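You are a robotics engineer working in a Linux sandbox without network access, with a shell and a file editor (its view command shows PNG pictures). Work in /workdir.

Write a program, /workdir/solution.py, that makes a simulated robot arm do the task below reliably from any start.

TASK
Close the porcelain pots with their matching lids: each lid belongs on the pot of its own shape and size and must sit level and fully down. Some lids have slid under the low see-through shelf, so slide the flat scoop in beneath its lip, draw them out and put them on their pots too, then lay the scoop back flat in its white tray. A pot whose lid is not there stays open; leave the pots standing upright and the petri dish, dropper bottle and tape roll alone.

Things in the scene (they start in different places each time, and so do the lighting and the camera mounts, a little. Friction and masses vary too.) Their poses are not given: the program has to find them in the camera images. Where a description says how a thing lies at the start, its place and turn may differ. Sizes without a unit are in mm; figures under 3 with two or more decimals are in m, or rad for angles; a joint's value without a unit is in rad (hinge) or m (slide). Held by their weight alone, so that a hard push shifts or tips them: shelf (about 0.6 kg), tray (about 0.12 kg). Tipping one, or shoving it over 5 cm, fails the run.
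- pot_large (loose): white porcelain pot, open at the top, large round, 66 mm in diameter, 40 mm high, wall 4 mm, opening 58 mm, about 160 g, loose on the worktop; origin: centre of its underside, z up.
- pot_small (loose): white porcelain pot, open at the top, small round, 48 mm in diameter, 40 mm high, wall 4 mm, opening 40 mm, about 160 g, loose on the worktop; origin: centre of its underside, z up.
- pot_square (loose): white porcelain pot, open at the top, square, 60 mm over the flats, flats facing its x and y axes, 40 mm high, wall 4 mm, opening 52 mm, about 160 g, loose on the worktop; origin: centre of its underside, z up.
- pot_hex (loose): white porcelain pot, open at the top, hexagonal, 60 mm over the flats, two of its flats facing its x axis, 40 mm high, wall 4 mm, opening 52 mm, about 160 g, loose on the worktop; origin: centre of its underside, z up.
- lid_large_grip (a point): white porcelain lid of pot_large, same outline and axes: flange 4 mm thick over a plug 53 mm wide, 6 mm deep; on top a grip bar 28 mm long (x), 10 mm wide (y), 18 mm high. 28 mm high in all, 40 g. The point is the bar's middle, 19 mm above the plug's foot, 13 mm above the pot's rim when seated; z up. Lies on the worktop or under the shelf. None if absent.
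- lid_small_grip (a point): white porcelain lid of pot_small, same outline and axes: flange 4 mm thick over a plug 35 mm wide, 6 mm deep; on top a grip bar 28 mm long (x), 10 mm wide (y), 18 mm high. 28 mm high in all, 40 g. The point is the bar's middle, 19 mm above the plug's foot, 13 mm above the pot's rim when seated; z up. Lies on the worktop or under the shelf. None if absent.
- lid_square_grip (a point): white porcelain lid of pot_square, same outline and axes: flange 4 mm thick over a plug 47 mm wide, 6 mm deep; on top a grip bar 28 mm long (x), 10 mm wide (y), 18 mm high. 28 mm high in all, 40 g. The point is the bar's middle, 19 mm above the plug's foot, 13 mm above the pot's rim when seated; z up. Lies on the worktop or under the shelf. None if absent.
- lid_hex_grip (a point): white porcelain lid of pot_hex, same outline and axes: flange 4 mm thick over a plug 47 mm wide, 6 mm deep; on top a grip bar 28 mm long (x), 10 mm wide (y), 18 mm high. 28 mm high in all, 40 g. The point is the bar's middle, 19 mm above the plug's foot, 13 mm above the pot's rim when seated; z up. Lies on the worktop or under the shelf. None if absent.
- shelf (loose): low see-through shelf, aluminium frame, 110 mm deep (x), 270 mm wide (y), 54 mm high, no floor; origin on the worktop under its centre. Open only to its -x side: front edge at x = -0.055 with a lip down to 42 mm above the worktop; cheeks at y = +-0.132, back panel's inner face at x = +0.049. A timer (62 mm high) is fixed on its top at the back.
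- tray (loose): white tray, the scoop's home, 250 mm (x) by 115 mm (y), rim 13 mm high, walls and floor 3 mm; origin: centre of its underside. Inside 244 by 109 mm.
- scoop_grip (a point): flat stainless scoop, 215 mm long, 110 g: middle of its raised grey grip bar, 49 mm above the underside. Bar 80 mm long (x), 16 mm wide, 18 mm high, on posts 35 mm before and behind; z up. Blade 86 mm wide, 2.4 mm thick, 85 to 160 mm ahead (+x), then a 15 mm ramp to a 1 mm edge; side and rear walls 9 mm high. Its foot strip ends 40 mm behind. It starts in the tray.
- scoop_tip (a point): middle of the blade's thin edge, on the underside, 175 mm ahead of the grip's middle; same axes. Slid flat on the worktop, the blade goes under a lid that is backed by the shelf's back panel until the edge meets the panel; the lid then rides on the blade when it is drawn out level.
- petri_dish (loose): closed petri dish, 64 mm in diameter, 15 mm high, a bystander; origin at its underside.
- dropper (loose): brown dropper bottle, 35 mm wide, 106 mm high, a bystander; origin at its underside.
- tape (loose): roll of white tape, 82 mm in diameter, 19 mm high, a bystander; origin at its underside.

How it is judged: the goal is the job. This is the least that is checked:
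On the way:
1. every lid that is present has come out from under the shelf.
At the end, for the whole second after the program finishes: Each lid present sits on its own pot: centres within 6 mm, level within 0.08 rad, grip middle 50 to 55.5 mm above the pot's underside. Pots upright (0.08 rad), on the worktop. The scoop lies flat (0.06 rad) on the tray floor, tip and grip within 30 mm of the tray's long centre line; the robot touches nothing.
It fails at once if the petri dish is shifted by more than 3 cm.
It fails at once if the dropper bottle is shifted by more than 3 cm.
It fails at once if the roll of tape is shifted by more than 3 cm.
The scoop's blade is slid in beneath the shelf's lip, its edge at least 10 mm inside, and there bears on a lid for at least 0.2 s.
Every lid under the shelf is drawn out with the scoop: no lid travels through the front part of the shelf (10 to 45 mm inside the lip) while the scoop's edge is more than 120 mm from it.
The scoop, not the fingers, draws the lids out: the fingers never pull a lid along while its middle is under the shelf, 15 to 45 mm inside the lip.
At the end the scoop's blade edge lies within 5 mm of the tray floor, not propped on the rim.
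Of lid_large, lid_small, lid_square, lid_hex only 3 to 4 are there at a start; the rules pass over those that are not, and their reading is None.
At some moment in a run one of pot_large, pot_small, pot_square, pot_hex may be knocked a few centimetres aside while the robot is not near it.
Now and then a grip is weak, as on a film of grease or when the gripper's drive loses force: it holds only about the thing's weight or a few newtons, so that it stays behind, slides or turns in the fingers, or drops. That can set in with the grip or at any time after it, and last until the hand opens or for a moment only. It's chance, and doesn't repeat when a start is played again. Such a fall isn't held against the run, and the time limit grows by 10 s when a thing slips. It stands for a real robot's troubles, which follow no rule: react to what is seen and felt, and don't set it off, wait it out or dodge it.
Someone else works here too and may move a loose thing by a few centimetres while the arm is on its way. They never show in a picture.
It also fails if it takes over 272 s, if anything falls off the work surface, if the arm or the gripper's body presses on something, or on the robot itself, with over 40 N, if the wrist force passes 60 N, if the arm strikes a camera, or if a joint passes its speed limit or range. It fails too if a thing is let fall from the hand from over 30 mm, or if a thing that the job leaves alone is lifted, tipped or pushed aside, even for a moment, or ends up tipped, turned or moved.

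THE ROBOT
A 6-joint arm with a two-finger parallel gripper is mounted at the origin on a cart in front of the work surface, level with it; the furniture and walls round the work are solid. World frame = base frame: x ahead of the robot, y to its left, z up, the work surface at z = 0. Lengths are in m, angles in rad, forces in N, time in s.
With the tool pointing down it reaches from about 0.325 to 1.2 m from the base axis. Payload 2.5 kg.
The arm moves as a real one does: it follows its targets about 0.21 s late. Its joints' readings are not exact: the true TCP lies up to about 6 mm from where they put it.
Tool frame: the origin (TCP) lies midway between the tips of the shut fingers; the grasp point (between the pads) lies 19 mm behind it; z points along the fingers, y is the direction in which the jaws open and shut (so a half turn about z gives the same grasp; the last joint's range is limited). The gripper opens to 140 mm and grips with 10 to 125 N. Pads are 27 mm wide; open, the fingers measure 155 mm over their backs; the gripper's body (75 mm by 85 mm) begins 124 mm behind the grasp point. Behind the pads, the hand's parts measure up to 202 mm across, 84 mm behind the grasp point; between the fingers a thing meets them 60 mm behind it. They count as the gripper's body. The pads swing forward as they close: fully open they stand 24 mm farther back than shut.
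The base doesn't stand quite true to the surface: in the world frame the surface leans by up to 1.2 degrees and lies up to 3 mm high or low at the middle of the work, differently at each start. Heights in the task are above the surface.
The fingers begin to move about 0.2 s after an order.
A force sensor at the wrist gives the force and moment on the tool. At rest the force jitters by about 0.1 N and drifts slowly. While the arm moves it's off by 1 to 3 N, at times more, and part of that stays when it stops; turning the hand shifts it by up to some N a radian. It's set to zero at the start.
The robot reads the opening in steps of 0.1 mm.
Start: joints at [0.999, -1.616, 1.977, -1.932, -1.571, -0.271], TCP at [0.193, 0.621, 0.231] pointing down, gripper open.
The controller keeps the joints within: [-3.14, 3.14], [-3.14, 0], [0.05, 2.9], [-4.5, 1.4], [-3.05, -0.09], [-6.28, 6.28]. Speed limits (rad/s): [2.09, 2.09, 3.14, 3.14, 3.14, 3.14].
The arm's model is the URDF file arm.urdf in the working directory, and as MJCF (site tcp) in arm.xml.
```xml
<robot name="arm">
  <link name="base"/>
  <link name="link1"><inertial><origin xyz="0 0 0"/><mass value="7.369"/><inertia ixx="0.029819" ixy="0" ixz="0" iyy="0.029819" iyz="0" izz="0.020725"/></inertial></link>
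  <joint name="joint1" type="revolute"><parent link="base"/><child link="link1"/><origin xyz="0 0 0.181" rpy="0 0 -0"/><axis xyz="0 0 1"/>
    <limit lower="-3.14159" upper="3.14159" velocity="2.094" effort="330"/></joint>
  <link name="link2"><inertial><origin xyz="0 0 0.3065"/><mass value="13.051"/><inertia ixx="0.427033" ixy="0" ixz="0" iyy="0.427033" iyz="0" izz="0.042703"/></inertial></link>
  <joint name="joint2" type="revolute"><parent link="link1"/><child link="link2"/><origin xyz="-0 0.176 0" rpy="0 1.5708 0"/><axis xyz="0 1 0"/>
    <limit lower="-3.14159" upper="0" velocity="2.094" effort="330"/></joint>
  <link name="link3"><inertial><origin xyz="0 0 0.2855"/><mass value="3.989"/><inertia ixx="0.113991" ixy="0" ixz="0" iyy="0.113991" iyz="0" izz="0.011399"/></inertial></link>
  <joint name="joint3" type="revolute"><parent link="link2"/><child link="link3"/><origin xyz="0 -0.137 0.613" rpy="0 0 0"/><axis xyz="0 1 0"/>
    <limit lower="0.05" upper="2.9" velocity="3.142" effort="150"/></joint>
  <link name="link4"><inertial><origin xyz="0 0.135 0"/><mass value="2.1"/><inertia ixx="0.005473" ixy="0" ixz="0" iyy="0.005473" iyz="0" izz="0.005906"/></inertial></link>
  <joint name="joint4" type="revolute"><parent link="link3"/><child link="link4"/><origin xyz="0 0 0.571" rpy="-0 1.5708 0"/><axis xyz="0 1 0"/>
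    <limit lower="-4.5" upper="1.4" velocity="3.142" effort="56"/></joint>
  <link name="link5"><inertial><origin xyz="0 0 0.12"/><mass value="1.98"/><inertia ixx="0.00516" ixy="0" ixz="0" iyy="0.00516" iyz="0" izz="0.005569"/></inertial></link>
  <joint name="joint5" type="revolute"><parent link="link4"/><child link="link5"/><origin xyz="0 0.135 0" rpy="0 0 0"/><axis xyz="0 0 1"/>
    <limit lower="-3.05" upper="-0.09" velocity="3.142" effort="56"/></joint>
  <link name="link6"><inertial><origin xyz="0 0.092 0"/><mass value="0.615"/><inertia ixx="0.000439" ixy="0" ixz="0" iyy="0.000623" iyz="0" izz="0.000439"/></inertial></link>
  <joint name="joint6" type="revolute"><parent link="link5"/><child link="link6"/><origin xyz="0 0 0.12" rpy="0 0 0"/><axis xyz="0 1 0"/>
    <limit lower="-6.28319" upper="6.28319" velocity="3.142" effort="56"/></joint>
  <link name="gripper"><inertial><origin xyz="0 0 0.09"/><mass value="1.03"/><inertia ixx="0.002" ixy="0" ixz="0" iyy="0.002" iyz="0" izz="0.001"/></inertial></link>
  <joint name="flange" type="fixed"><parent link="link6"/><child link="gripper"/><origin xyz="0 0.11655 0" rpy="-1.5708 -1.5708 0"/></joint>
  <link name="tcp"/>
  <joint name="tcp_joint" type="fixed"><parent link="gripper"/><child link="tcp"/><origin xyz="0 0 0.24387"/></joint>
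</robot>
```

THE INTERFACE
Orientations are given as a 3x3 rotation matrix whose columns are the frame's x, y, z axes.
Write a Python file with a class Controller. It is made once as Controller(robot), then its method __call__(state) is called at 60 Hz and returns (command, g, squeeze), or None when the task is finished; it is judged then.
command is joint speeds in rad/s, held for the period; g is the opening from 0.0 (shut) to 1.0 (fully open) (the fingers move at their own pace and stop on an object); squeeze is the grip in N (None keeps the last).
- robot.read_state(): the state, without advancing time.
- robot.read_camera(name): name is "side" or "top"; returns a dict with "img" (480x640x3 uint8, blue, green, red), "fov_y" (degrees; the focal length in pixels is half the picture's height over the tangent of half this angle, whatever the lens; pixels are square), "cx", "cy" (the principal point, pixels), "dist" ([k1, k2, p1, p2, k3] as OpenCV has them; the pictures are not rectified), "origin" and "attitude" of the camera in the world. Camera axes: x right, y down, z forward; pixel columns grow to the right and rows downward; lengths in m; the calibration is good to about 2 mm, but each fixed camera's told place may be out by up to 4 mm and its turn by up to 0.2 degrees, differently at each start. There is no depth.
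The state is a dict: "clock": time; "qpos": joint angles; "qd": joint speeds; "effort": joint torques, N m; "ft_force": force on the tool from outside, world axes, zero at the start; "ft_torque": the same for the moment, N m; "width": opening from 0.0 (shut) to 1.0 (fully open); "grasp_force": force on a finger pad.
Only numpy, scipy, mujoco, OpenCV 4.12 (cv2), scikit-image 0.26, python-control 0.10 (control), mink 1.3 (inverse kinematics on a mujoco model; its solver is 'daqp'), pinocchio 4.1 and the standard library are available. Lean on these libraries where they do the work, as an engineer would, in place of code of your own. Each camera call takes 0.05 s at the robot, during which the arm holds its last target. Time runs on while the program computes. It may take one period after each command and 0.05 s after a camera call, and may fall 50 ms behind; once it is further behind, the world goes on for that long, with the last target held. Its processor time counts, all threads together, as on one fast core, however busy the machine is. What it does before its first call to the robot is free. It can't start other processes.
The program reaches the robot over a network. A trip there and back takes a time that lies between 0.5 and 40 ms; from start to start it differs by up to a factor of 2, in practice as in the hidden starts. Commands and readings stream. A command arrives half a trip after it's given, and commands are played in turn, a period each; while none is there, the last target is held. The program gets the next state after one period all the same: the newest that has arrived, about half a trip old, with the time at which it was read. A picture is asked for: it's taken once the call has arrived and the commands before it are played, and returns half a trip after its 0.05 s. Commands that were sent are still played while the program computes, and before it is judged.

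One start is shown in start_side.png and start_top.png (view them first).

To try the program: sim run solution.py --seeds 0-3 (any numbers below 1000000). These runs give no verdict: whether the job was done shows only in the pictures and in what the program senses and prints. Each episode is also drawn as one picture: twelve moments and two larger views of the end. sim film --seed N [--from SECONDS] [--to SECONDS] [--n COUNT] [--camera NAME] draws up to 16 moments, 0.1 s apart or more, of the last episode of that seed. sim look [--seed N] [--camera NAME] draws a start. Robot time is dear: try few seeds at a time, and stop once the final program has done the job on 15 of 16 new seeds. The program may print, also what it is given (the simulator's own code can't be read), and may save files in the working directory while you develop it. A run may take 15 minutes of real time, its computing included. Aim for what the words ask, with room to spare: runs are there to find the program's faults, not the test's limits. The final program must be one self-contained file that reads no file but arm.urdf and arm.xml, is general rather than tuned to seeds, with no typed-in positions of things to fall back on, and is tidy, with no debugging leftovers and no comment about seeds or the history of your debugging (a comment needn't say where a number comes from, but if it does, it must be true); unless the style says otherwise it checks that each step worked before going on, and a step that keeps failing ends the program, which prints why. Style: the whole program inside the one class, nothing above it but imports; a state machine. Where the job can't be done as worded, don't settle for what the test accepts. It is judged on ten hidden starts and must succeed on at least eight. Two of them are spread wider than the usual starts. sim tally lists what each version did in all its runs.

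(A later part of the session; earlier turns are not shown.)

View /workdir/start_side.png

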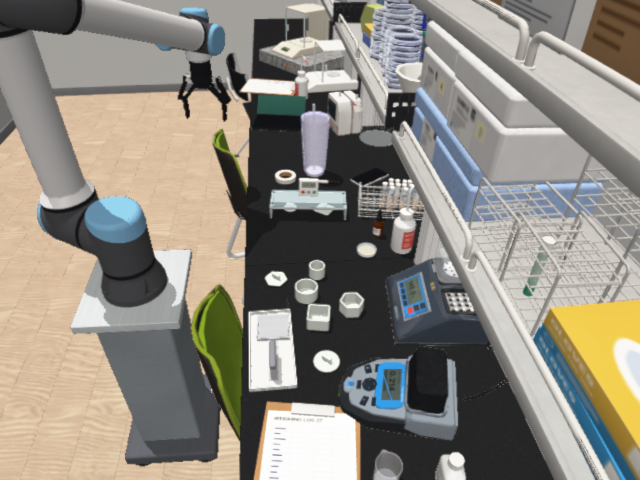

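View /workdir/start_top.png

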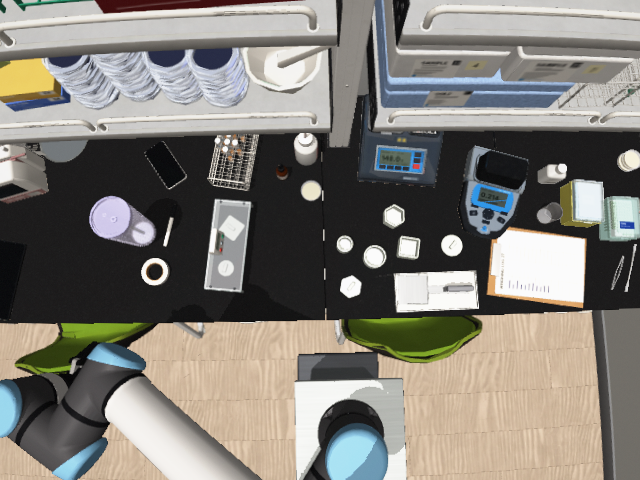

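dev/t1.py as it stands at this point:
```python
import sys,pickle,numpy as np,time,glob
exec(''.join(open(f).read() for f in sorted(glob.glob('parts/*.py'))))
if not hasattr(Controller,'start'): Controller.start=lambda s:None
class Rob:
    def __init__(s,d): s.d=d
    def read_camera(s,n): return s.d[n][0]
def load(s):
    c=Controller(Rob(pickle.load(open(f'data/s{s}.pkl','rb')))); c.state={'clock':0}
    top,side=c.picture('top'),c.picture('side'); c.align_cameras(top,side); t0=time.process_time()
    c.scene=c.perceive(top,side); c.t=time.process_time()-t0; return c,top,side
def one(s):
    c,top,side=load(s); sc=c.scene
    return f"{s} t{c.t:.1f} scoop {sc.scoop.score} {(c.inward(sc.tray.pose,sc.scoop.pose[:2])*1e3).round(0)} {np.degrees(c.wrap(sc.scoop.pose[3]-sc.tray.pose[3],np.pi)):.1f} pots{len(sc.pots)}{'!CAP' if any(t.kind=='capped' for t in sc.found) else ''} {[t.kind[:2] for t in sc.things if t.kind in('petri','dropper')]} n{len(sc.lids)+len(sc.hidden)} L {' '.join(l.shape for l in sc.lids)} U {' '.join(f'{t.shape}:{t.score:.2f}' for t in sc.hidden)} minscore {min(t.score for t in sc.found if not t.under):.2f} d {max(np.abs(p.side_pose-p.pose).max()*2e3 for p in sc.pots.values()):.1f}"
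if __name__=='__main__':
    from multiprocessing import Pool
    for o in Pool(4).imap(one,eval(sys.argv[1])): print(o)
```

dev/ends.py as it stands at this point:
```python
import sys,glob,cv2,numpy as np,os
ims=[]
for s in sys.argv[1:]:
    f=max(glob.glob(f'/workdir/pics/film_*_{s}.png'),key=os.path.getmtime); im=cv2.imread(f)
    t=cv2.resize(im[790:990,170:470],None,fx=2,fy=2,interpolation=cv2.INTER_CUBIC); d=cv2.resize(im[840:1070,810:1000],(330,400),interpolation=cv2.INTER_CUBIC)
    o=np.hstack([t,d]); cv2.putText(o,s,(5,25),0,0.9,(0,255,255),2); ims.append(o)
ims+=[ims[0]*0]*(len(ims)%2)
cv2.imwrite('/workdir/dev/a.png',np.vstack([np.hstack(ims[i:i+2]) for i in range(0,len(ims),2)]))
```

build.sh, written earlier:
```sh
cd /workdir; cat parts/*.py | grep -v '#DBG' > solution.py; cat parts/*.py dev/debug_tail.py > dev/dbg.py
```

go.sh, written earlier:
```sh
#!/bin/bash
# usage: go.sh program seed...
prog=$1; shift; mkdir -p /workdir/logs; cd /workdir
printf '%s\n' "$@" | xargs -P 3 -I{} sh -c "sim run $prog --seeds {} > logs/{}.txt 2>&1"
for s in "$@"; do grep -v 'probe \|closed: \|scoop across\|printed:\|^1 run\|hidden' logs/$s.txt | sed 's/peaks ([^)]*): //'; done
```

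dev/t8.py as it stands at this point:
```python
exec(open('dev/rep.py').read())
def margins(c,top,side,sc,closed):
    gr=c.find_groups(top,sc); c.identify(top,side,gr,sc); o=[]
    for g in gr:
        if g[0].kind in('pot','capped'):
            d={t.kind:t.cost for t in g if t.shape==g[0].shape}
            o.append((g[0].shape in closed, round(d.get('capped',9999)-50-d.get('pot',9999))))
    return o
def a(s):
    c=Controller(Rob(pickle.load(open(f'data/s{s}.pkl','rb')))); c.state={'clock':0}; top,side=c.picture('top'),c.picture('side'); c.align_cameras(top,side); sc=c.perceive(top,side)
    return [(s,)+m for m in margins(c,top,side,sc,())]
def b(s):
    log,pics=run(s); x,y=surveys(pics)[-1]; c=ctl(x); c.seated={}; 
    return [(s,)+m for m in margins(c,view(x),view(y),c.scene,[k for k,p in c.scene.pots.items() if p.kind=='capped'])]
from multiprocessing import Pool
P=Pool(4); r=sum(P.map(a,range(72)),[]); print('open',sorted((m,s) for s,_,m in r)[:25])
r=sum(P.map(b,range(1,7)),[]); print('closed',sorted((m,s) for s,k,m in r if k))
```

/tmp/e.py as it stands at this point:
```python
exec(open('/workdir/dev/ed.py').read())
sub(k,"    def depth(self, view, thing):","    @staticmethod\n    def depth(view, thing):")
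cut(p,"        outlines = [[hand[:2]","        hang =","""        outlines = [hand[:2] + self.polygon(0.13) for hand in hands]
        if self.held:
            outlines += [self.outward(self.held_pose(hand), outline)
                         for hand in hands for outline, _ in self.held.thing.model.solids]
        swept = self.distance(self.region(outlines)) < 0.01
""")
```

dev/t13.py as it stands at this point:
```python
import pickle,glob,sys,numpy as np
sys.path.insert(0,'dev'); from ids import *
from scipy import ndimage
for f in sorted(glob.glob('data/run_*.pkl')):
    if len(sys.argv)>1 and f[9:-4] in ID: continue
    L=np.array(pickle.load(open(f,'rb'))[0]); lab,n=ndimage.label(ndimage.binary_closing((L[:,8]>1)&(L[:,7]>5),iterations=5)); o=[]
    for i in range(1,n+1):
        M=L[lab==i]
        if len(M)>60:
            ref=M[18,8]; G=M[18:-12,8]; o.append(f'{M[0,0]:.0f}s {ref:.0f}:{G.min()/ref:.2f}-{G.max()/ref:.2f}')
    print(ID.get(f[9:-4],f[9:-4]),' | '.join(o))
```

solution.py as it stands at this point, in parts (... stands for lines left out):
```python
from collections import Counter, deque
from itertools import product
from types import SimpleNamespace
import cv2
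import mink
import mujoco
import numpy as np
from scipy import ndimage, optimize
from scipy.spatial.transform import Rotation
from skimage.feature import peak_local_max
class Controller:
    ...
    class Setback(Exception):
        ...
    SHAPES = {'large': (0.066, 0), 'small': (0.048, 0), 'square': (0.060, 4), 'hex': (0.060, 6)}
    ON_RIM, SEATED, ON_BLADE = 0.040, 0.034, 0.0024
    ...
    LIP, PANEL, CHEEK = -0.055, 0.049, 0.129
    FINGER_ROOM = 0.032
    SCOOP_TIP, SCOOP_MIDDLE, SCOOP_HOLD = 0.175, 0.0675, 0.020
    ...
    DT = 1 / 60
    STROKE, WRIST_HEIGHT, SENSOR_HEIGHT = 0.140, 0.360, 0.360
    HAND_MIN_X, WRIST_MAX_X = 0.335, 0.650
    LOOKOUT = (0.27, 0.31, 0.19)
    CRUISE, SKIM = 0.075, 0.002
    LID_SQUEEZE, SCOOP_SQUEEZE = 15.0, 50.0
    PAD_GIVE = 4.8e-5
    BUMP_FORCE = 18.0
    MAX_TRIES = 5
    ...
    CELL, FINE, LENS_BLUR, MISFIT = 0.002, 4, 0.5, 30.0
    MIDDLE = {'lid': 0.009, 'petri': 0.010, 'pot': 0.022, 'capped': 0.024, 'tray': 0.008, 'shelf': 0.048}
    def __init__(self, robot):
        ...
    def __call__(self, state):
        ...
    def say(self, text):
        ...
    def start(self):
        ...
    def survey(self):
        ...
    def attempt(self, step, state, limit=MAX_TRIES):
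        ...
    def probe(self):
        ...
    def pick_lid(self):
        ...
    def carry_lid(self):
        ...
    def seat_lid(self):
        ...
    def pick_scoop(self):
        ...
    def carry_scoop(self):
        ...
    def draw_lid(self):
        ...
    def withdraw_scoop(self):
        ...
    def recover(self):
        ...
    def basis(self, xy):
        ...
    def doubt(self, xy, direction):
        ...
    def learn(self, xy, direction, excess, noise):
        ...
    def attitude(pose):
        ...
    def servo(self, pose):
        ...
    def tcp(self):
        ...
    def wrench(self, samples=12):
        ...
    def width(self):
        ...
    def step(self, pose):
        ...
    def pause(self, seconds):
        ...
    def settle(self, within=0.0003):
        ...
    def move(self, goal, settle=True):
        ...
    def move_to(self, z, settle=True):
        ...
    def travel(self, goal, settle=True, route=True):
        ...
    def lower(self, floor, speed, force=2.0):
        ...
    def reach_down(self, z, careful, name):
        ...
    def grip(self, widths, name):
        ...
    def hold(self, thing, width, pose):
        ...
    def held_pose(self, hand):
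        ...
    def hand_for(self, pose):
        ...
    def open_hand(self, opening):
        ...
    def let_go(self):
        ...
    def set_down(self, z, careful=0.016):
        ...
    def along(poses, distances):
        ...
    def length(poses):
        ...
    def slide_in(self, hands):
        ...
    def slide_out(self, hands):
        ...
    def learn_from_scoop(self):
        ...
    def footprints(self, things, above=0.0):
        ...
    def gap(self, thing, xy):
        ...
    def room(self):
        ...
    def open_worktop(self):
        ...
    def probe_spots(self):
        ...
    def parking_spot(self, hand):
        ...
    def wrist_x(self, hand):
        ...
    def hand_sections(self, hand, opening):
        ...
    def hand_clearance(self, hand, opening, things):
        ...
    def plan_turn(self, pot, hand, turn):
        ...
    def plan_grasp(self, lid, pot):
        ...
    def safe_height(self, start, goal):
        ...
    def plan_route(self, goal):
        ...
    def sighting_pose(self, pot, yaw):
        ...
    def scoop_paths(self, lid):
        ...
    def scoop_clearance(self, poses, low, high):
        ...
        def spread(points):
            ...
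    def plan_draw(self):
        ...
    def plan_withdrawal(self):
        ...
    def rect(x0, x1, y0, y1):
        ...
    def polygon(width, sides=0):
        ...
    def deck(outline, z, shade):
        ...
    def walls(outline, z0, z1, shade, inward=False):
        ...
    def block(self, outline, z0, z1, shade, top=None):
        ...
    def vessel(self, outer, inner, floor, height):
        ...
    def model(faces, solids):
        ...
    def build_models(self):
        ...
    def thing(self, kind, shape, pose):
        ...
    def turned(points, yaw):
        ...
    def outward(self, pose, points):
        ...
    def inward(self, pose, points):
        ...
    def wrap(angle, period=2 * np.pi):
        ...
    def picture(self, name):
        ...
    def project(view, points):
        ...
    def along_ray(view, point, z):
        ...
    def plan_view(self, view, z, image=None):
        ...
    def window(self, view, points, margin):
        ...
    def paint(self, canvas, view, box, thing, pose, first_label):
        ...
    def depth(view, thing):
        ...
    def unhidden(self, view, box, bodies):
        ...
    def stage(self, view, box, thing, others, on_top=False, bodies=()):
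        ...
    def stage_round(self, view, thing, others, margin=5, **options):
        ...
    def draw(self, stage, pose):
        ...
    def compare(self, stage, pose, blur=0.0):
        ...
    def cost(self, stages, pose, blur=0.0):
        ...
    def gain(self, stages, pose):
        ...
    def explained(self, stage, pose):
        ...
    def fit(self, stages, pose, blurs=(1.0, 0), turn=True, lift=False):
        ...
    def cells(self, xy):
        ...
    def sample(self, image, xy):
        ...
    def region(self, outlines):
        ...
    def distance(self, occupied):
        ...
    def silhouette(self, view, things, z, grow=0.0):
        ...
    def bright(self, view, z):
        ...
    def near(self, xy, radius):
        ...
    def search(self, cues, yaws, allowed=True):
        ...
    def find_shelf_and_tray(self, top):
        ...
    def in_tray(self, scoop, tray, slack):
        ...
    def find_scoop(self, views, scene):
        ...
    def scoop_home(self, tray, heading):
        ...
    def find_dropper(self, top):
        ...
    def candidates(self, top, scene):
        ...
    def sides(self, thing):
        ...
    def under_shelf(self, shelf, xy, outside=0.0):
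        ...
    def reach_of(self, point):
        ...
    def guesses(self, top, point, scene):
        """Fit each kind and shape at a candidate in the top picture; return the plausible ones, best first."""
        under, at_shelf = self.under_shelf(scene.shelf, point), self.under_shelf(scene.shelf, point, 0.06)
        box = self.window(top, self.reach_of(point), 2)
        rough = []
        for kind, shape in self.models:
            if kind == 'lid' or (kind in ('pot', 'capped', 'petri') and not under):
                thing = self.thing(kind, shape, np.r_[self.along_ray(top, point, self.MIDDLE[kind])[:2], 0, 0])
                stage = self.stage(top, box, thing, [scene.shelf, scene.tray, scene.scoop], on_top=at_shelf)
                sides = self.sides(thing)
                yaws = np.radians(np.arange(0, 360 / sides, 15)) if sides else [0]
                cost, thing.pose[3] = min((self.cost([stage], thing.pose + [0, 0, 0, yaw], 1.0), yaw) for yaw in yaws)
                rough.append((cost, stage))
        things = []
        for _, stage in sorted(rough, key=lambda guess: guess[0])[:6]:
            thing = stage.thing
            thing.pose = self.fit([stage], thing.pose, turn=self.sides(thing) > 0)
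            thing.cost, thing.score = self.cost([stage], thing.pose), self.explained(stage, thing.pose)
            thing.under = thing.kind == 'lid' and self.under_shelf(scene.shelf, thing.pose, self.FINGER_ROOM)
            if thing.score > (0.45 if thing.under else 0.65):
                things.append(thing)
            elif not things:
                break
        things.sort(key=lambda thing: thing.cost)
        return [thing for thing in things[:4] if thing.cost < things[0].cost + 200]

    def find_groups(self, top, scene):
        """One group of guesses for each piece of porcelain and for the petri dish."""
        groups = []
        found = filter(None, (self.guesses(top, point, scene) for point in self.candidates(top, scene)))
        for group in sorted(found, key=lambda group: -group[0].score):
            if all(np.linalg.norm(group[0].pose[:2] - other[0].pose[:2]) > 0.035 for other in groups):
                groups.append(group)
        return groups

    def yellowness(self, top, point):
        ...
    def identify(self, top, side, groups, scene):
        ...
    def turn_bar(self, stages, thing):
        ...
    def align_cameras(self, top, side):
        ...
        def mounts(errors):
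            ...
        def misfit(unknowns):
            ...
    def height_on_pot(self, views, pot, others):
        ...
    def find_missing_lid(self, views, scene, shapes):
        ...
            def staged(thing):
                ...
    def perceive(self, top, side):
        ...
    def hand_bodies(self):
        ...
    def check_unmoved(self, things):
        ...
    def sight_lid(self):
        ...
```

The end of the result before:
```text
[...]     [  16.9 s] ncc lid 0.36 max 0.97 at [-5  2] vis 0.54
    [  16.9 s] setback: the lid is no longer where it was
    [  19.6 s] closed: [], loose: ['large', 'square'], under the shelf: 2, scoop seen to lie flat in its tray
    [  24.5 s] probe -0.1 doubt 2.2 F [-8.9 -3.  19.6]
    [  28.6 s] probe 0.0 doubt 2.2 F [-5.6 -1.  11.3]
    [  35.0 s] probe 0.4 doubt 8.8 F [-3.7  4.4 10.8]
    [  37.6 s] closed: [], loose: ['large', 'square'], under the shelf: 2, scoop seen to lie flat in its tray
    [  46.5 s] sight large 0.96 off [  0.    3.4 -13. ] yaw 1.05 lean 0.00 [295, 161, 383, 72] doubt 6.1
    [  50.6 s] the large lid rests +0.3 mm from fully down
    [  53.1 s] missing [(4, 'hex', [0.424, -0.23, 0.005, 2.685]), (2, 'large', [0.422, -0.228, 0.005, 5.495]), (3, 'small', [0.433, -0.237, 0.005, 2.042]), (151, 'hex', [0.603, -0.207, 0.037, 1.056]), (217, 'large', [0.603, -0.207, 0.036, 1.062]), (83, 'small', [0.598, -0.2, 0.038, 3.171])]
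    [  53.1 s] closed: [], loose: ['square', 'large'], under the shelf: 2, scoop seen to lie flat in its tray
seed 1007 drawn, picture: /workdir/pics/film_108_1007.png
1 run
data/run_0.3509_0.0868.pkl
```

```bash
cd /workdir && cat > dev/t16.py <<'E'
exec(open('dev/rep.py').read())
log,pics=run(sys.argv[1]); a,b=surveys(pics)[-1]
c=ctl(a); top,side=view(a),view(b); c.seated={'large':c.scene.pots['large'].pose}
sc=SimpleNamespace(); sc.shelf,sc.tray=c.find_shelf_and_tray(top); sc.scoop=c.find_scoop([top,side],sc)
G=c.find_groups(top,sc); pr=lambda:[print([(t.kind,t.shape,round(t.cost),round(float(t.score),2)) for t in g],g[0].pose.round(3)) for g in G]
pr(); c.identify(top,side,G,sc); print(); pr()
P=c.seated['large'][:3]+[0,0,.03]
cv2.imwrite('dev/a.png',np.hstack([zoom(c,top,P,28,12),zoom(c,side,P,28,12)]))
E
python dev/t16.py 0.3509_0.0868; cat dev/t8.py
```

View /workdir/dev/a.png

```text
[('lid', 'small', 155, 0.98)] [0.61  0.344 0.    0.   ]
[('lid', 'hex', 124, 0.97), ('lid', 'large', 169, 0.89), ('lid', 'square', 247, 0.75)] [0.477 0.365 0.    0.55 ]
[('petri', None, 106, 0.97), ('lid', 'hex', 177, 0.91), ('pot', 'large', 185, 0.9), ('pot', 'hex', 199, 0.89)] [0.723 0.103 0.    0.   ]
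[('pot', 'square', 130, 0.93), ('capped', 'square', 278, 0.84)] [ 0.607 -0.009  0.     0.942]
[('pot', 'hex', 227, 0.93), ('pot', 'large', 356, 0.82), ('capped', 'hex', 383, 0.79), ('lid', 'hex', 421, 0.76)] [ 0.534 -0.142  0.     0.081]
[('pot', 'small', 236, 0.91), ('capped', 'small', 316, 0.8), ('lid', 'small', 330, 0.79), ('pot', 'hex', 369, 0.7)] [ 0.434 -0.094  0.     0.   ]
[('lid', 'square', 565, 0.9), ('pot', 'square', 636, 0.83)] [ 0.585 -0.277  0.     0.74 ]
[('pot', 'large', 706, 0.89), ('petri', None, 801, 0.84), ('lid', 'large', 802, 0.85), ('capped', 'hex', 820, 0.81)] [ 0.604 -0.208  0.     0.   ]

[('lid', 'small', 155, 0.98)] [0.61  0.344 0.    0.   ]
[('lid', 'hex', 124, 0.97), ('lid', 'large', 169, 0.89), ('lid', 'square', 247, 0.75)] [0.477 0.365 0.    0.55 ]
[('petri', None, 103, 0.97), ('lid', 'hex', 292, 0.91), ('pot', 'large', 414, 0.9), ('pot', 'hex', 455, 0.89)] [0.723 0.103 0.    0.   ]
[('pot', 'square', 225, 0.93), ('capped', 'square', 538, 0.84)] [ 0.607 -0.009  0.     0.942]
[('pot', 'hex', 332, 0.93), ('pot', 'large', 564, 0.82), ('capped', 'hex', 646, 0.79), ('lid', 'hex', 1261, 0.76)] [ 0.534 -0.142  0.     0.081]
[('pot', 'small', 343, 0.91), ('capped', 'small', 483, 0.8), ('pot', 'hex', 836, 0.7), ('lid', 'small', 920, 0.79)] [ 0.434 -0.094  0.     0.   ]
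[('lid', 'square', 648, 0.9), ('pot', 'square', 1365, 0.83)] [ 0.585 -0.277  0.     0.74 ]
[('pot', 'large', 874, 0.89), ('capped', 'hex', 1045, 0.81), ('petri', None, 1593, 0.84), ('lid', 'large', 1648, 0.85)] [ 0.604 -0.208  0.     0.   ]
exec(open('dev/rep.py').read())
def margins(c,top,side,sc,closed):
    gr=c.find_groups(top,sc); c.identify(top,side,gr,sc); o=[]
    for g in gr:
        if g[0].kind in('pot','capped'):
            d={t.kind:t.cost for t in g if t.shape==g[0].shape}
            o.append((g[0].shape in closed, round(d.get('capped',9999)-50-d.get('pot',9999))))
    return o
def a(s):
    c=Controller(Rob(pickle.load(open(f'data/s{s}.pkl','rb')))); c.state={'clock':0}; top,side=c.picture('top'),c.picture('side'); c.align_cameras(top,side); sc=c.perceive(top,side)
    return [(s,)+m for m in margins(c,top,side,sc,())]
def b(s):
    log,pics=run(s); x,y=surveys(pics)[-1]; c=ctl(x); c.seated={}; 
    return [(s,)+m for m in margins(c,view(x),view(y),c.scene,[k for k,p in c.scene.pots.items() if p.kind=='capped'])]
from multiprocessing import Pool
P=Pool(4); r=sum(P.map(a,range(72)),[]); print('open',sorted((m,s) for s,_,m in r)[:25])
r=sum(P.map(b,range(1,7)),[]); print('closed',sorted((m,s) for s,k,m in r if k))
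```

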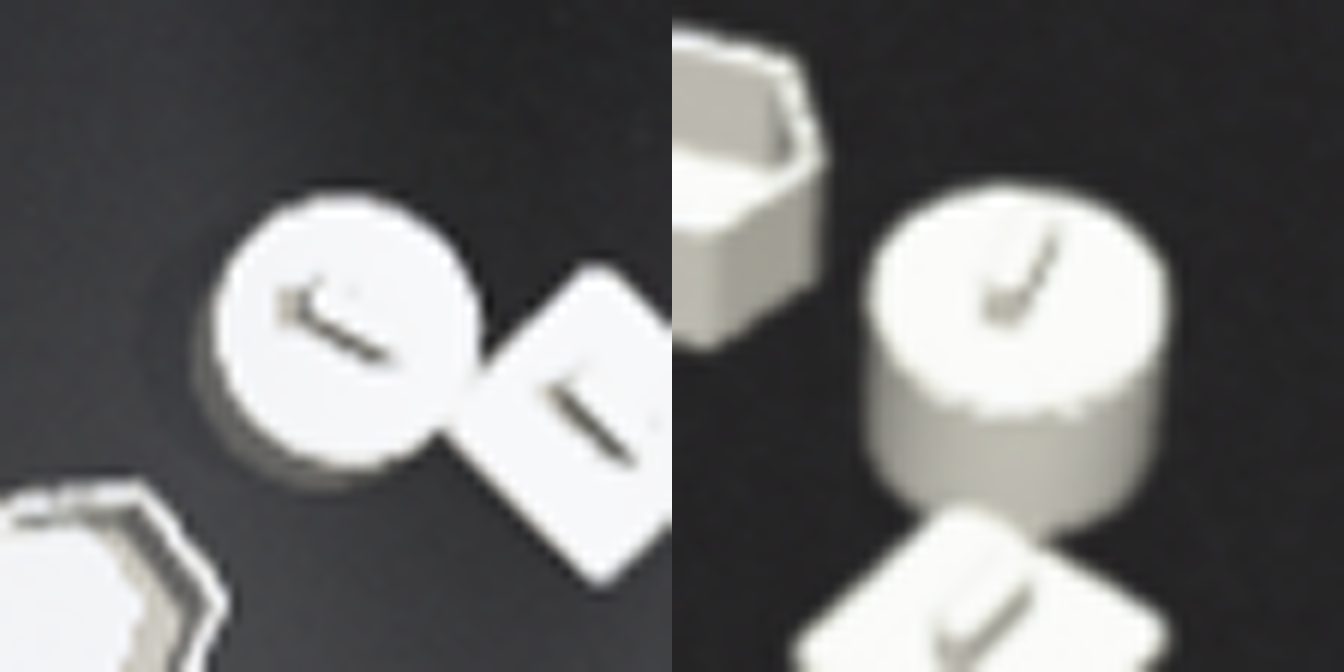

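```bash
cd /workdir && cat > /tmp/e.py <<'E'
exec(open('/workdir/dev/ed.py').read())
cut(v,"        rough = []\n","    def find_groups","""
        def staged(kind, shape, pose):
            return self.stage(top, box, self.thing(kind, shape, pose), [scene.shelf, scene.tray, scene.scoop], at_shelf)

        def fitted(stage):
            thing = stage.thing
            thing.pose = self.fit([stage], thing.pose, turn=self.sides(thing) > 0)
            thing.cost, thing.score = self.cost([stage], thing.pose), self.explained(stage, thing.pose)
            thing.under = thing.kind == 'lid' and self.under_shelf(scene.shelf, thing.pose, self.FINGER_ROOM)
            return thing

        rough = []
        for kind, shape in self.models:
            if kind == 'lid' or (kind in ('pot', 'petri') and not under):
                stage = staged(kind, shape, np.r_[self.along_ray(top, point, self.MIDDLE[kind])[:2], 0, 0])
                pose, sides = stage.thing.pose, self.sides(stage.thing)
                yaws = np.radians(np.arange(0, 360 / sides, 15)) if sides else [0]
                cost, pose[3] = min((self.cost([stage], pose + [0, 0, 0, yaw], 1.0), yaw) for yaw in yaws)
                rough.append((cost, stage))
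        things = []
        for _, stage in sorted(rough, key=lambda guess: guess[0])[:6]:
            thing = fitted(stage)
            if thing.score > (0.45 if thing.under else 0.65):
                things.append(thing)
            elif not things:
                break
        things.sort(key=lambda thing: thing.cost)
        things = [thing for thing in things[:4] if thing.cost < things[0].cost + 200]
        # What fits as an open pot may as well be a closed one, and must be if its lid is known to be on.
        things += [fitted(staged('capped', pot.shape, pot.pose)) for pot in things if pot.kind == 'pot']
        things = [thing for thing in things if thing.kind != 'pot' or thing.shape not in self.seated]
        return sorted(things, key=lambda thing: thing.cost)

""")
E
python /tmp/e.py; sh dev/build.sh; python dev/t16.py 0.3509_0.0868 | tail -2; cat > dev/t17.py <<'E'
exec(open('dev/rep.py').read())
import glob
def one(f):
    log,pics=pickle.load(open(f,'rb')); o=[]; name=ID.get(f[9:-4],f[9:-4]); M=[]
    for i in range(len(pics)-1):
        if pics[i]['who']=='survey' and pics[i]['view']['name']=='top' and pics[i]['things']:
            a,b=pics[i],pics[i+1]
            nxt=pics[i+2] if i+2<len(pics) else None
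            if nxt is None: continue
            truth={t[1]:t[0] for t in nxt['things'] if t[0] in('pot','capped')}
            if sum(k=='capped' for k in truth.values())==0: continue
            for mode in (0,1):
                c=ctl(a); top,side=view(a),view(b); c.seated={s:0 for s,k in truth.items() if k=='capped' and mode}
                sc=SimpleNamespace(); sc.shelf,sc.tray=c.find_shelf_and_tray(top); sc.scoop=c.find_scoop([top,side],sc)
                G=c.find_groups(top,sc); c.identify(top,side,G,sc)
                got=sorted((g[0].shape,g[0].kind) for g in G if g[0].kind in('pot','capped'))
                if got!=sorted(truth.items()): o.append((round(a['t']),mode,set(got)^set(truth.items())))
                M+=[(round(g[1].cost-g[0].cost),mode,g[0].kind[0]+g[0].shape,g[1].kind[0]+str(g[1].shape)) for g in G if g[0].kind in('pot','capped') and len(g)>1]
    return name,len(M),o,sorted(M)[:1],sorted(m for m in M if m[1])[:1]
from multiprocessing import Pool
for r in Pool(4).imap(one,sorted(glob.glob('data/run_*.pkl'))): print(*r)
E
OMP_NUM_THREADS=1 python dev/t17.py; OMP_NUM_THREADS=1 python dev/t1.py "range(72)" > /tmp/t1.txt; grep -c "pots4 \['pe', 'dr'\] n[34]" /tmp/t1.txt; awk '{print $2}' /tmp/t1.txt | sort | uniq -c; grep -o " n[34] " /tmp/t1.txt | sort | uniq -c
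```

```text
[('lid', 'square', 667, 0.9), ('pot', 'square', 1371, 0.83), ('capped', 'square', 1456, 0.84)] [ 0.585 -0.277  0.     0.74 ]
[('capped', 'large', 724, 0.89), ('capped', 'hex', 1048, 0.81), ('pot', 'hex', 1151, 0.8), ('petri', None, 1596, 0.84), ('lid', 'large', 1651, 0.85)] [ 0.603 -0.207  0.     1.047]
31 40 [] [(128, 0, 'csquare', 'psquare')] [(257, 1, 'psmall', 'csmall')]
30 64 [] [(73, 0, 'csquare', 'psquare')] [(163, 1, 'psmall', 'csmall')]
70 64 [] [(81, 0, 'csmall', 'psmall')] [(90, 1, 'phex', 'chex')]
12 56 [] [(79, 0, 'chex', 'phex')] [(192, 1, 'clarge', 'chex')]
38 48 [] [(118, 0, 'csquare', 'psquare')] [(232, 1, 'plarge', 'phex')]
51 40 [] [(112, 0, 'psmall', 'csmall')] [(112, 1, 'psmall', 'csmall')]
61 80 [] [(100, 0, 'csmall', 'psmall')] [(116, 1, 'psmall', 'csmall')]
3 72 [(114, 0, {('hex', 'pot'), ('hex', 'capped')}), (114, 1, {('hex', 'pot'), ('hex', 'capped')}), (143, 0, {('hex', 'pot'), ('hex', 'capped')}), (143, 1, {('hex', 'pot'), ('hex', 'capped')})] [(89, 0, 'chex', 'phex')] [(89, 1, 'chex', 'phex')]
5 48 [] [(92, 0, 'csquare', 'psquare')] [(222, 1, 'phex', 'plarge')]
2 48 [] [(114, 0, 'clarge', 'plarge')] [(137, 1, 'psmall', 'csmall')]
0.3509_0.0868 0 [] [] []
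47 48 [] [(75, 0, 'clarge', 'plarge')] [(191, 1, 'phex', 'plarge')]
20 72 [] [(118, 0, 'csmall', 'psmall')] [(177, 1, 'psmall', 'csmall')]
40 40 [] [(87, 0, 'chex', 'phex')] [(139, 1, 'psmall', 'csmall')]
0 0 [] [] []
25 48 [] [(61, 0, 'csmall', 'psmall')] [(191, 1, 'psmall', 'csmall')]
6 64 [] [(103, 0, 'clarge', 'plarge')] [(181, 1, 'clarge', 'chex')]
56 16 [] [(110, 0, 'chex', 'phex')] [(183, 1, 'psmall', 'csmall')]
4 56 [] [(90, 0, 'csmall', 'psmall')] [(235, 1, 'phex', 'plarge')]
1 88 [(139, 0, {('large', 'pot'), ('large', 'capped')}), (139, 1, {('large', 'pot'), ('large', 'capped')})] [(111, 0, 'csquare', 'psquare')] [(125, 1, 'clarge', 'plarge')]
72
     17 t1.1
     38 t1.2
     16 t1.3
      1 t1.4
     44  n3 
     28  n4
```

```bash
cd /workdir && awk 'length>120{print FILENAME": "FNR": "length}' solution.py; md5sum solution.py; dev/go.sh solution.py 1007 2001 2002 2003 2004 2005 && python dev/ends.py 1007 2001 2002 2003 2004 2005
```

View /workdir/dev/a.png

```text
ac088493af3e5296921dc7761f383014  solution.py
seed 1007: ran (172.32 s, 13.65 s of it while the program computed)
  {'wrist_N': 16.85, 'joint_speed': 0.79}; upsets: ['lid_square was moved 19 mm at 15.8 s', 'pot_large knocked at 23.3 s']
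    [  17.1 s] setback: the lid is no longer where it was
    [  50.6 s] the large lid rests +0.3 mm from fully down
    [  66.5 s] the square lid rests -0.1 mm from fully down
    [ 117.4 s] the hex lid rests -0.3 mm from fully down
    [ 152.6 s] the small lid rests -0.3 mm from fully down
    [ 170.0 s] finished: every lid is on its pot and the scoop is in its tray
seed 1007 drawn, picture: /workdir/pics/film_111_1007.png
seed 2001: ran (171.12 s, 14.88 s of it while the program computed)
  {'wrist_N': 15.88, 'joint_speed': 0.78}
    [  37.0 s] the square lid rests +0.0 mm from fully down
    [  52.8 s] the hex lid rests +0.5 mm from fully down
    [  97.0 s] setback: the grip on the lid went weak
    [ 114.4 s] the small lid rests -0.2 mm from fully down
    [ 150.8 s] the large lid rests -0.2 mm from fully down
    [ 168.8 s] finished: every lid is on its pot and the scoop is in its tray
seed 2001 drawn, picture: /workdir/pics/film_109_2001.png
seed 2002: ran (120.57 s, 9.22 s of it while the program computed)
  {'wrist_N': 12.56, 'joint_speed': 0.74}
    [  32.5 s] the grip on the lid went weak
    [  42.9 s] the grip on the small lid is weak; gripping anew
    [  44.0 s] the grip on the small lid is weak; gripping anew
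    [  51.8 s] the small lid rests +0.2 mm from fully down
    [ 101.6 s] the hex lid rests -0.1 mm from fully down
    [ 118.3 s] finished: every lid is on its pot and the scoop is in its tray
seed 2002 drawn, picture: /workdir/pics/film_110_2002.png
seed 2003: ran (184.02 s, 14.33 s of it while the program computed)
  {'wrist_N': 43.44, 'joint_speed': 0.78}
    [  35.9 s] the small lid rests +0.2 mm from fully down
    [  52.4 s] the large lid rests -0.3 mm from fully down
    [  96.5 s] setback: the grip on the lid went weak
    [ 113.9 s] the square lid rests +0.4 mm from fully down
    [ 123.2 s] the grip on the scoop is weak; gripping anew
    [ 125.6 s] the grip on the scoop went weak
    [ 126.5 s] the scoop did not get as far as the back panel
    [ 163.3 s] the hex lid rests -0.2 mm from fully down
    [ 181.7 s] finished: every lid is on its pot and the scoop is in its tray
seed 2003 drawn, picture: /workdir/pics/film_112_2003.png
seed 2004: ran (136.18 s, 9.98 s of it while the program computed)
  {'wrist_N': 16.8, 'joint_speed': 0.77}; upsets: ['lid_square was moved 35 mm at 14.6 s', 'pot_large knocked at 39.1 s']
    [  15.6 s] setback: the lid is no longer where it was
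    [  48.7 s] the hex lid rests +0.1 mm from fully down
    [  64.7 s] the square lid rests -0.1 mm from fully down
    [ 115.1 s] the large lid rests +0.0 mm from fully down
    [ 124.3 s] the grip on the scoop is weak; gripping anew
    [ 133.9 s] finished: every lid is on its pot and the scoop is in its tray
seed 2004 drawn, picture: /workdir/pics/film_113_2004.png
seed 2005: ran (169.5 s, 13.02 s of it while the program computed)
  {'wrist_N': 13.02, 'joint_speed': 0.79}; upsets: ['lid_square was moved 27 mm at 3.5 s', 'pot_large knocked at 25.7 s']
    [  31.8 s] setback: the pot is no longer where it was
    [  50.0 s] the large lid rests +0.0 mm from fully down
    [ 101.0 s] the square lid rests -0.1 mm from fully down
    [ 137.1 s] the small lid rests -0.4 mm from fully down
    [ 146.3 s] setback: the grip on the scoop went weak
    [ 167.2 s] finished: every lid is on its pot and the scoop is in its tray
seed 2005 drawn, picture: /workdir/pics/film_114_2005.png
```

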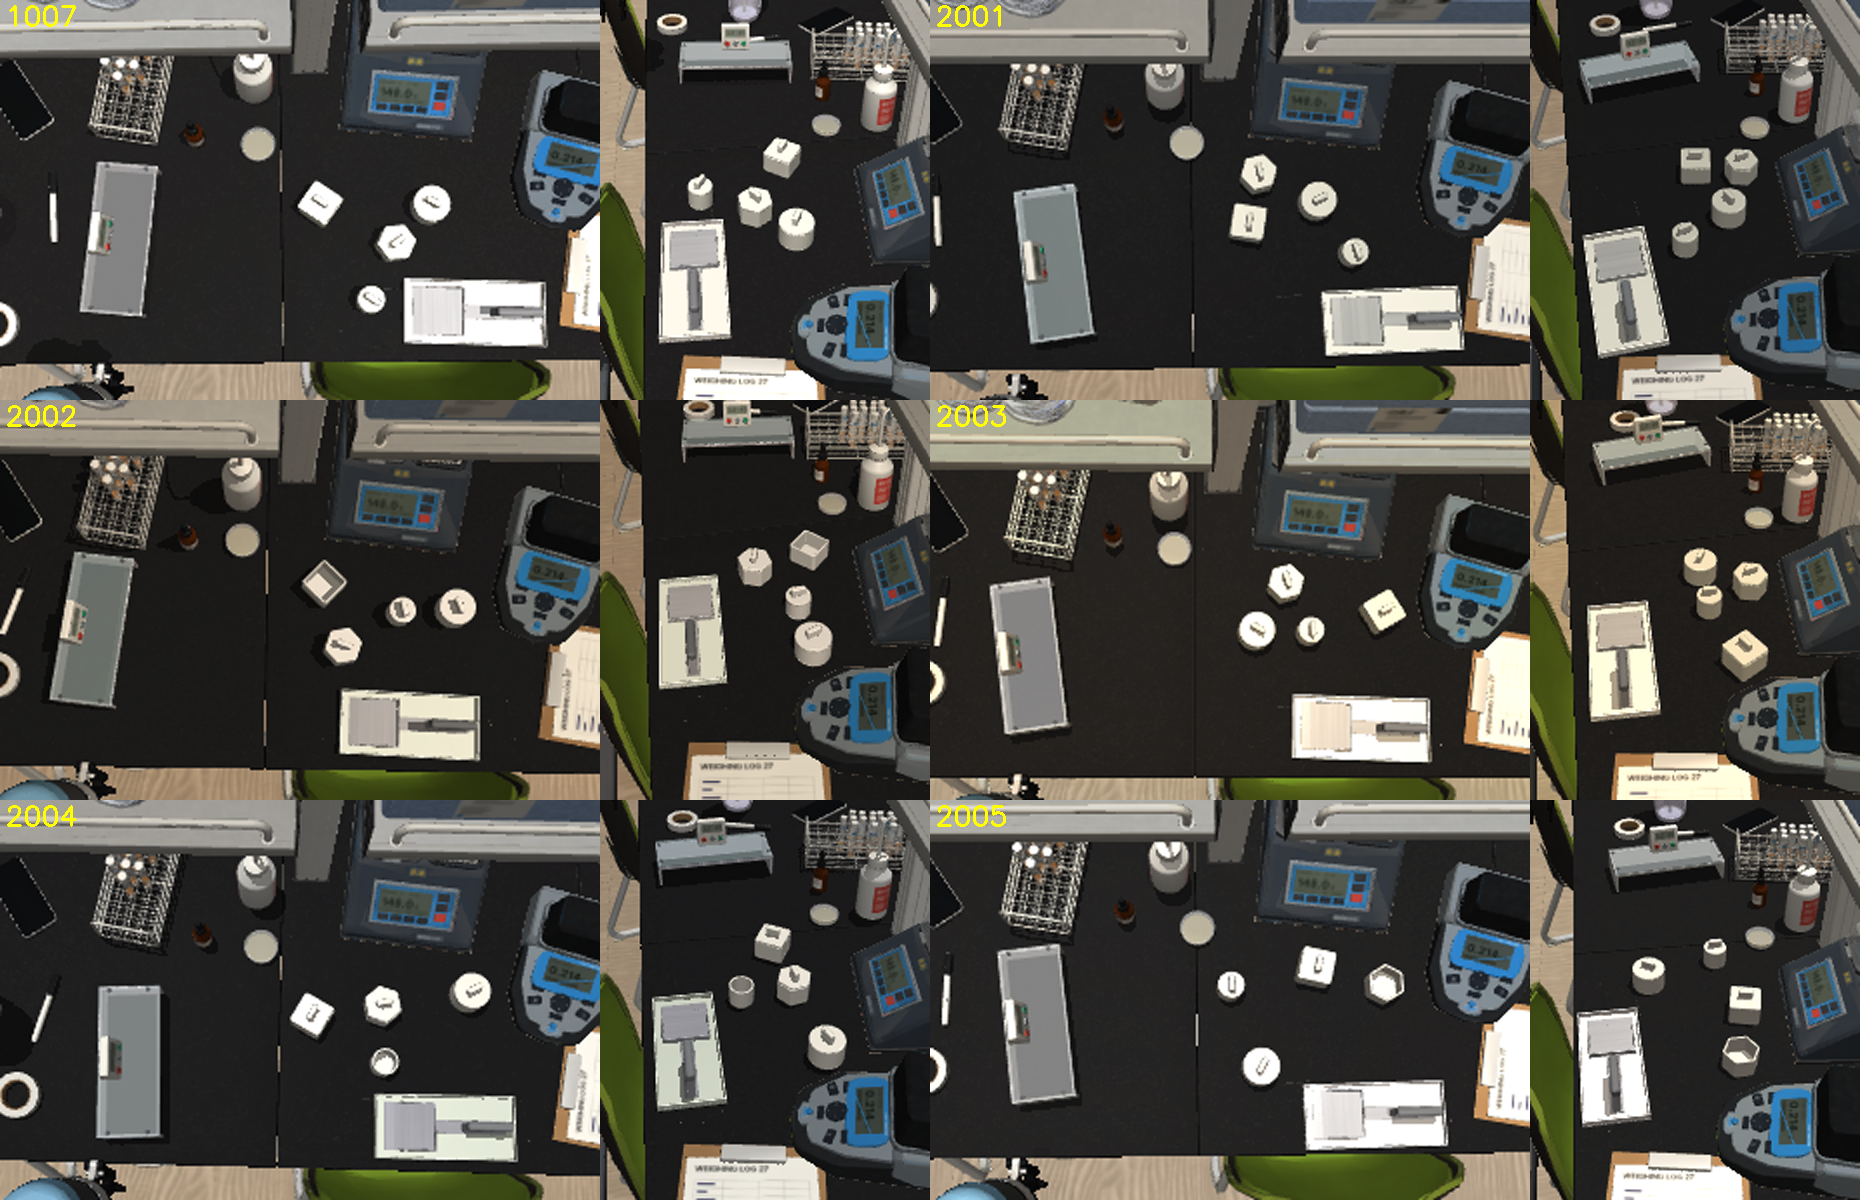

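```bash
cd /workdir && cat logs/2003.txt; sim film --seed 2003 --from 94 --to 101.5 --n 16 --camera side; sim film --seed 2003 --from 122.5 --to 130 --n 16 --camera side; sim tally | tail -3
```

```text
seed 2003: ran (184.02 s, 14.33 s of it while the program computed)
  peaks (forces smoothed over 0.04 s; joint_speed as a share of its limit): {'wrist_N': 43.44, 'joint_speed': 0.78}
  printed:
    [   1.2 s] closed: [], loose: ['small', 'large'], under the shelf: 2, scoop seen to lie flat in its tray
    [  22.9 s] closed: [], loose: ['small', 'large'], under the shelf: 2, scoop seen to lie flat in its tray
    [  35.9 s] the small lid rests +0.2 mm from fully down
    [  38.3 s] closed: ['small'], loose: ['large'], under the shelf: 2, scoop seen to lie flat in its tray
    [  52.4 s] the large lid rests -0.3 mm from fully down
    [  54.5 s] closed: ['large', 'small'], loose: [], under the shelf: 2, scoop seen to lie flat in its tray
    [  70.0 s] closed: ['large', 'small'], loose: [], under the shelf: 2, scoop not seen to lie flat in its tray
    [  89.3 s] closed: ['large', 'small'], loose: ['square'], under the shelf: 1, scoop not seen to lie flat in its tray
    [  96.5 s] setback: the grip on the lid went weak
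    [ 100.8 s] closed: ['large', 'small'], loose: ['square'], under the shelf: 1, scoop not seen to lie flat in its tray
    [ 113.9 s] the square lid rests +0.4 mm from fully down
    [ 116.6 s] closed: ['large', 'small', 'square'], loose: [], under the shelf: 1, scoop not seen to lie flat in its tray
    [ 123.2 s] the grip on the scoop is weak; gripping anew
    [ 125.6 s] the grip on the scoop went weak
    [ 126.5 s] the scoop did not get as far as the back panel
    [ 130.1 s] closed: ['large', 'small', 'square'], loose: [], under the shelf: 1, scoop not seen to lie flat in its tray
    [ 149.6 s] closed: ['large', 'small', 'square'], loose: ['hex'], under the shelf: 0, scoop not seen to lie flat in its tray
    [ 163.3 s] the hex lid rests -0.2 mm from fully down
    [ 165.7 s] closed: ['hex', 'large', 'small', 'square'], loose: [], under the shelf: 0, scoop not seen to lie flat in its tray
    [ 181.7 s] closed: ['hex', 'large', 'small', 'square'], loose: [], under the shelf: 0, scoop seen to lie flat in its tray
    [ 181.7 s] finished: every lid is on its pot and the scoop is in its tray
seed 2003 drawn, picture: /workdir/pics/film_112_2003.png
1 run
picture: /workdir/pics/part_0_2003.png
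picture: /workdir/pics/part_1_2003.png
version 15, solution.py: 8 runs, on seeds 1001-1008; peak wrist force 17 N, highest fall 2 mm, largest shift of a thing to be left alone 0 mm
version 16, dev/short.py: 1 runs, on seeds 1007; peak wrist force 17 N, highest fall 0 mm, largest shift of a thing to be left alone 0 mm
version 17, solution.py as it stands: 6 runs, on seeds 1007,2001-2005; peak wrist force 43 N, highest fall 0 mm, largest shift of a thing to be left alone 0 mm
```

View /workdir/pics/part_0_2003.png

View /workdir/pics/part_1_2003.png

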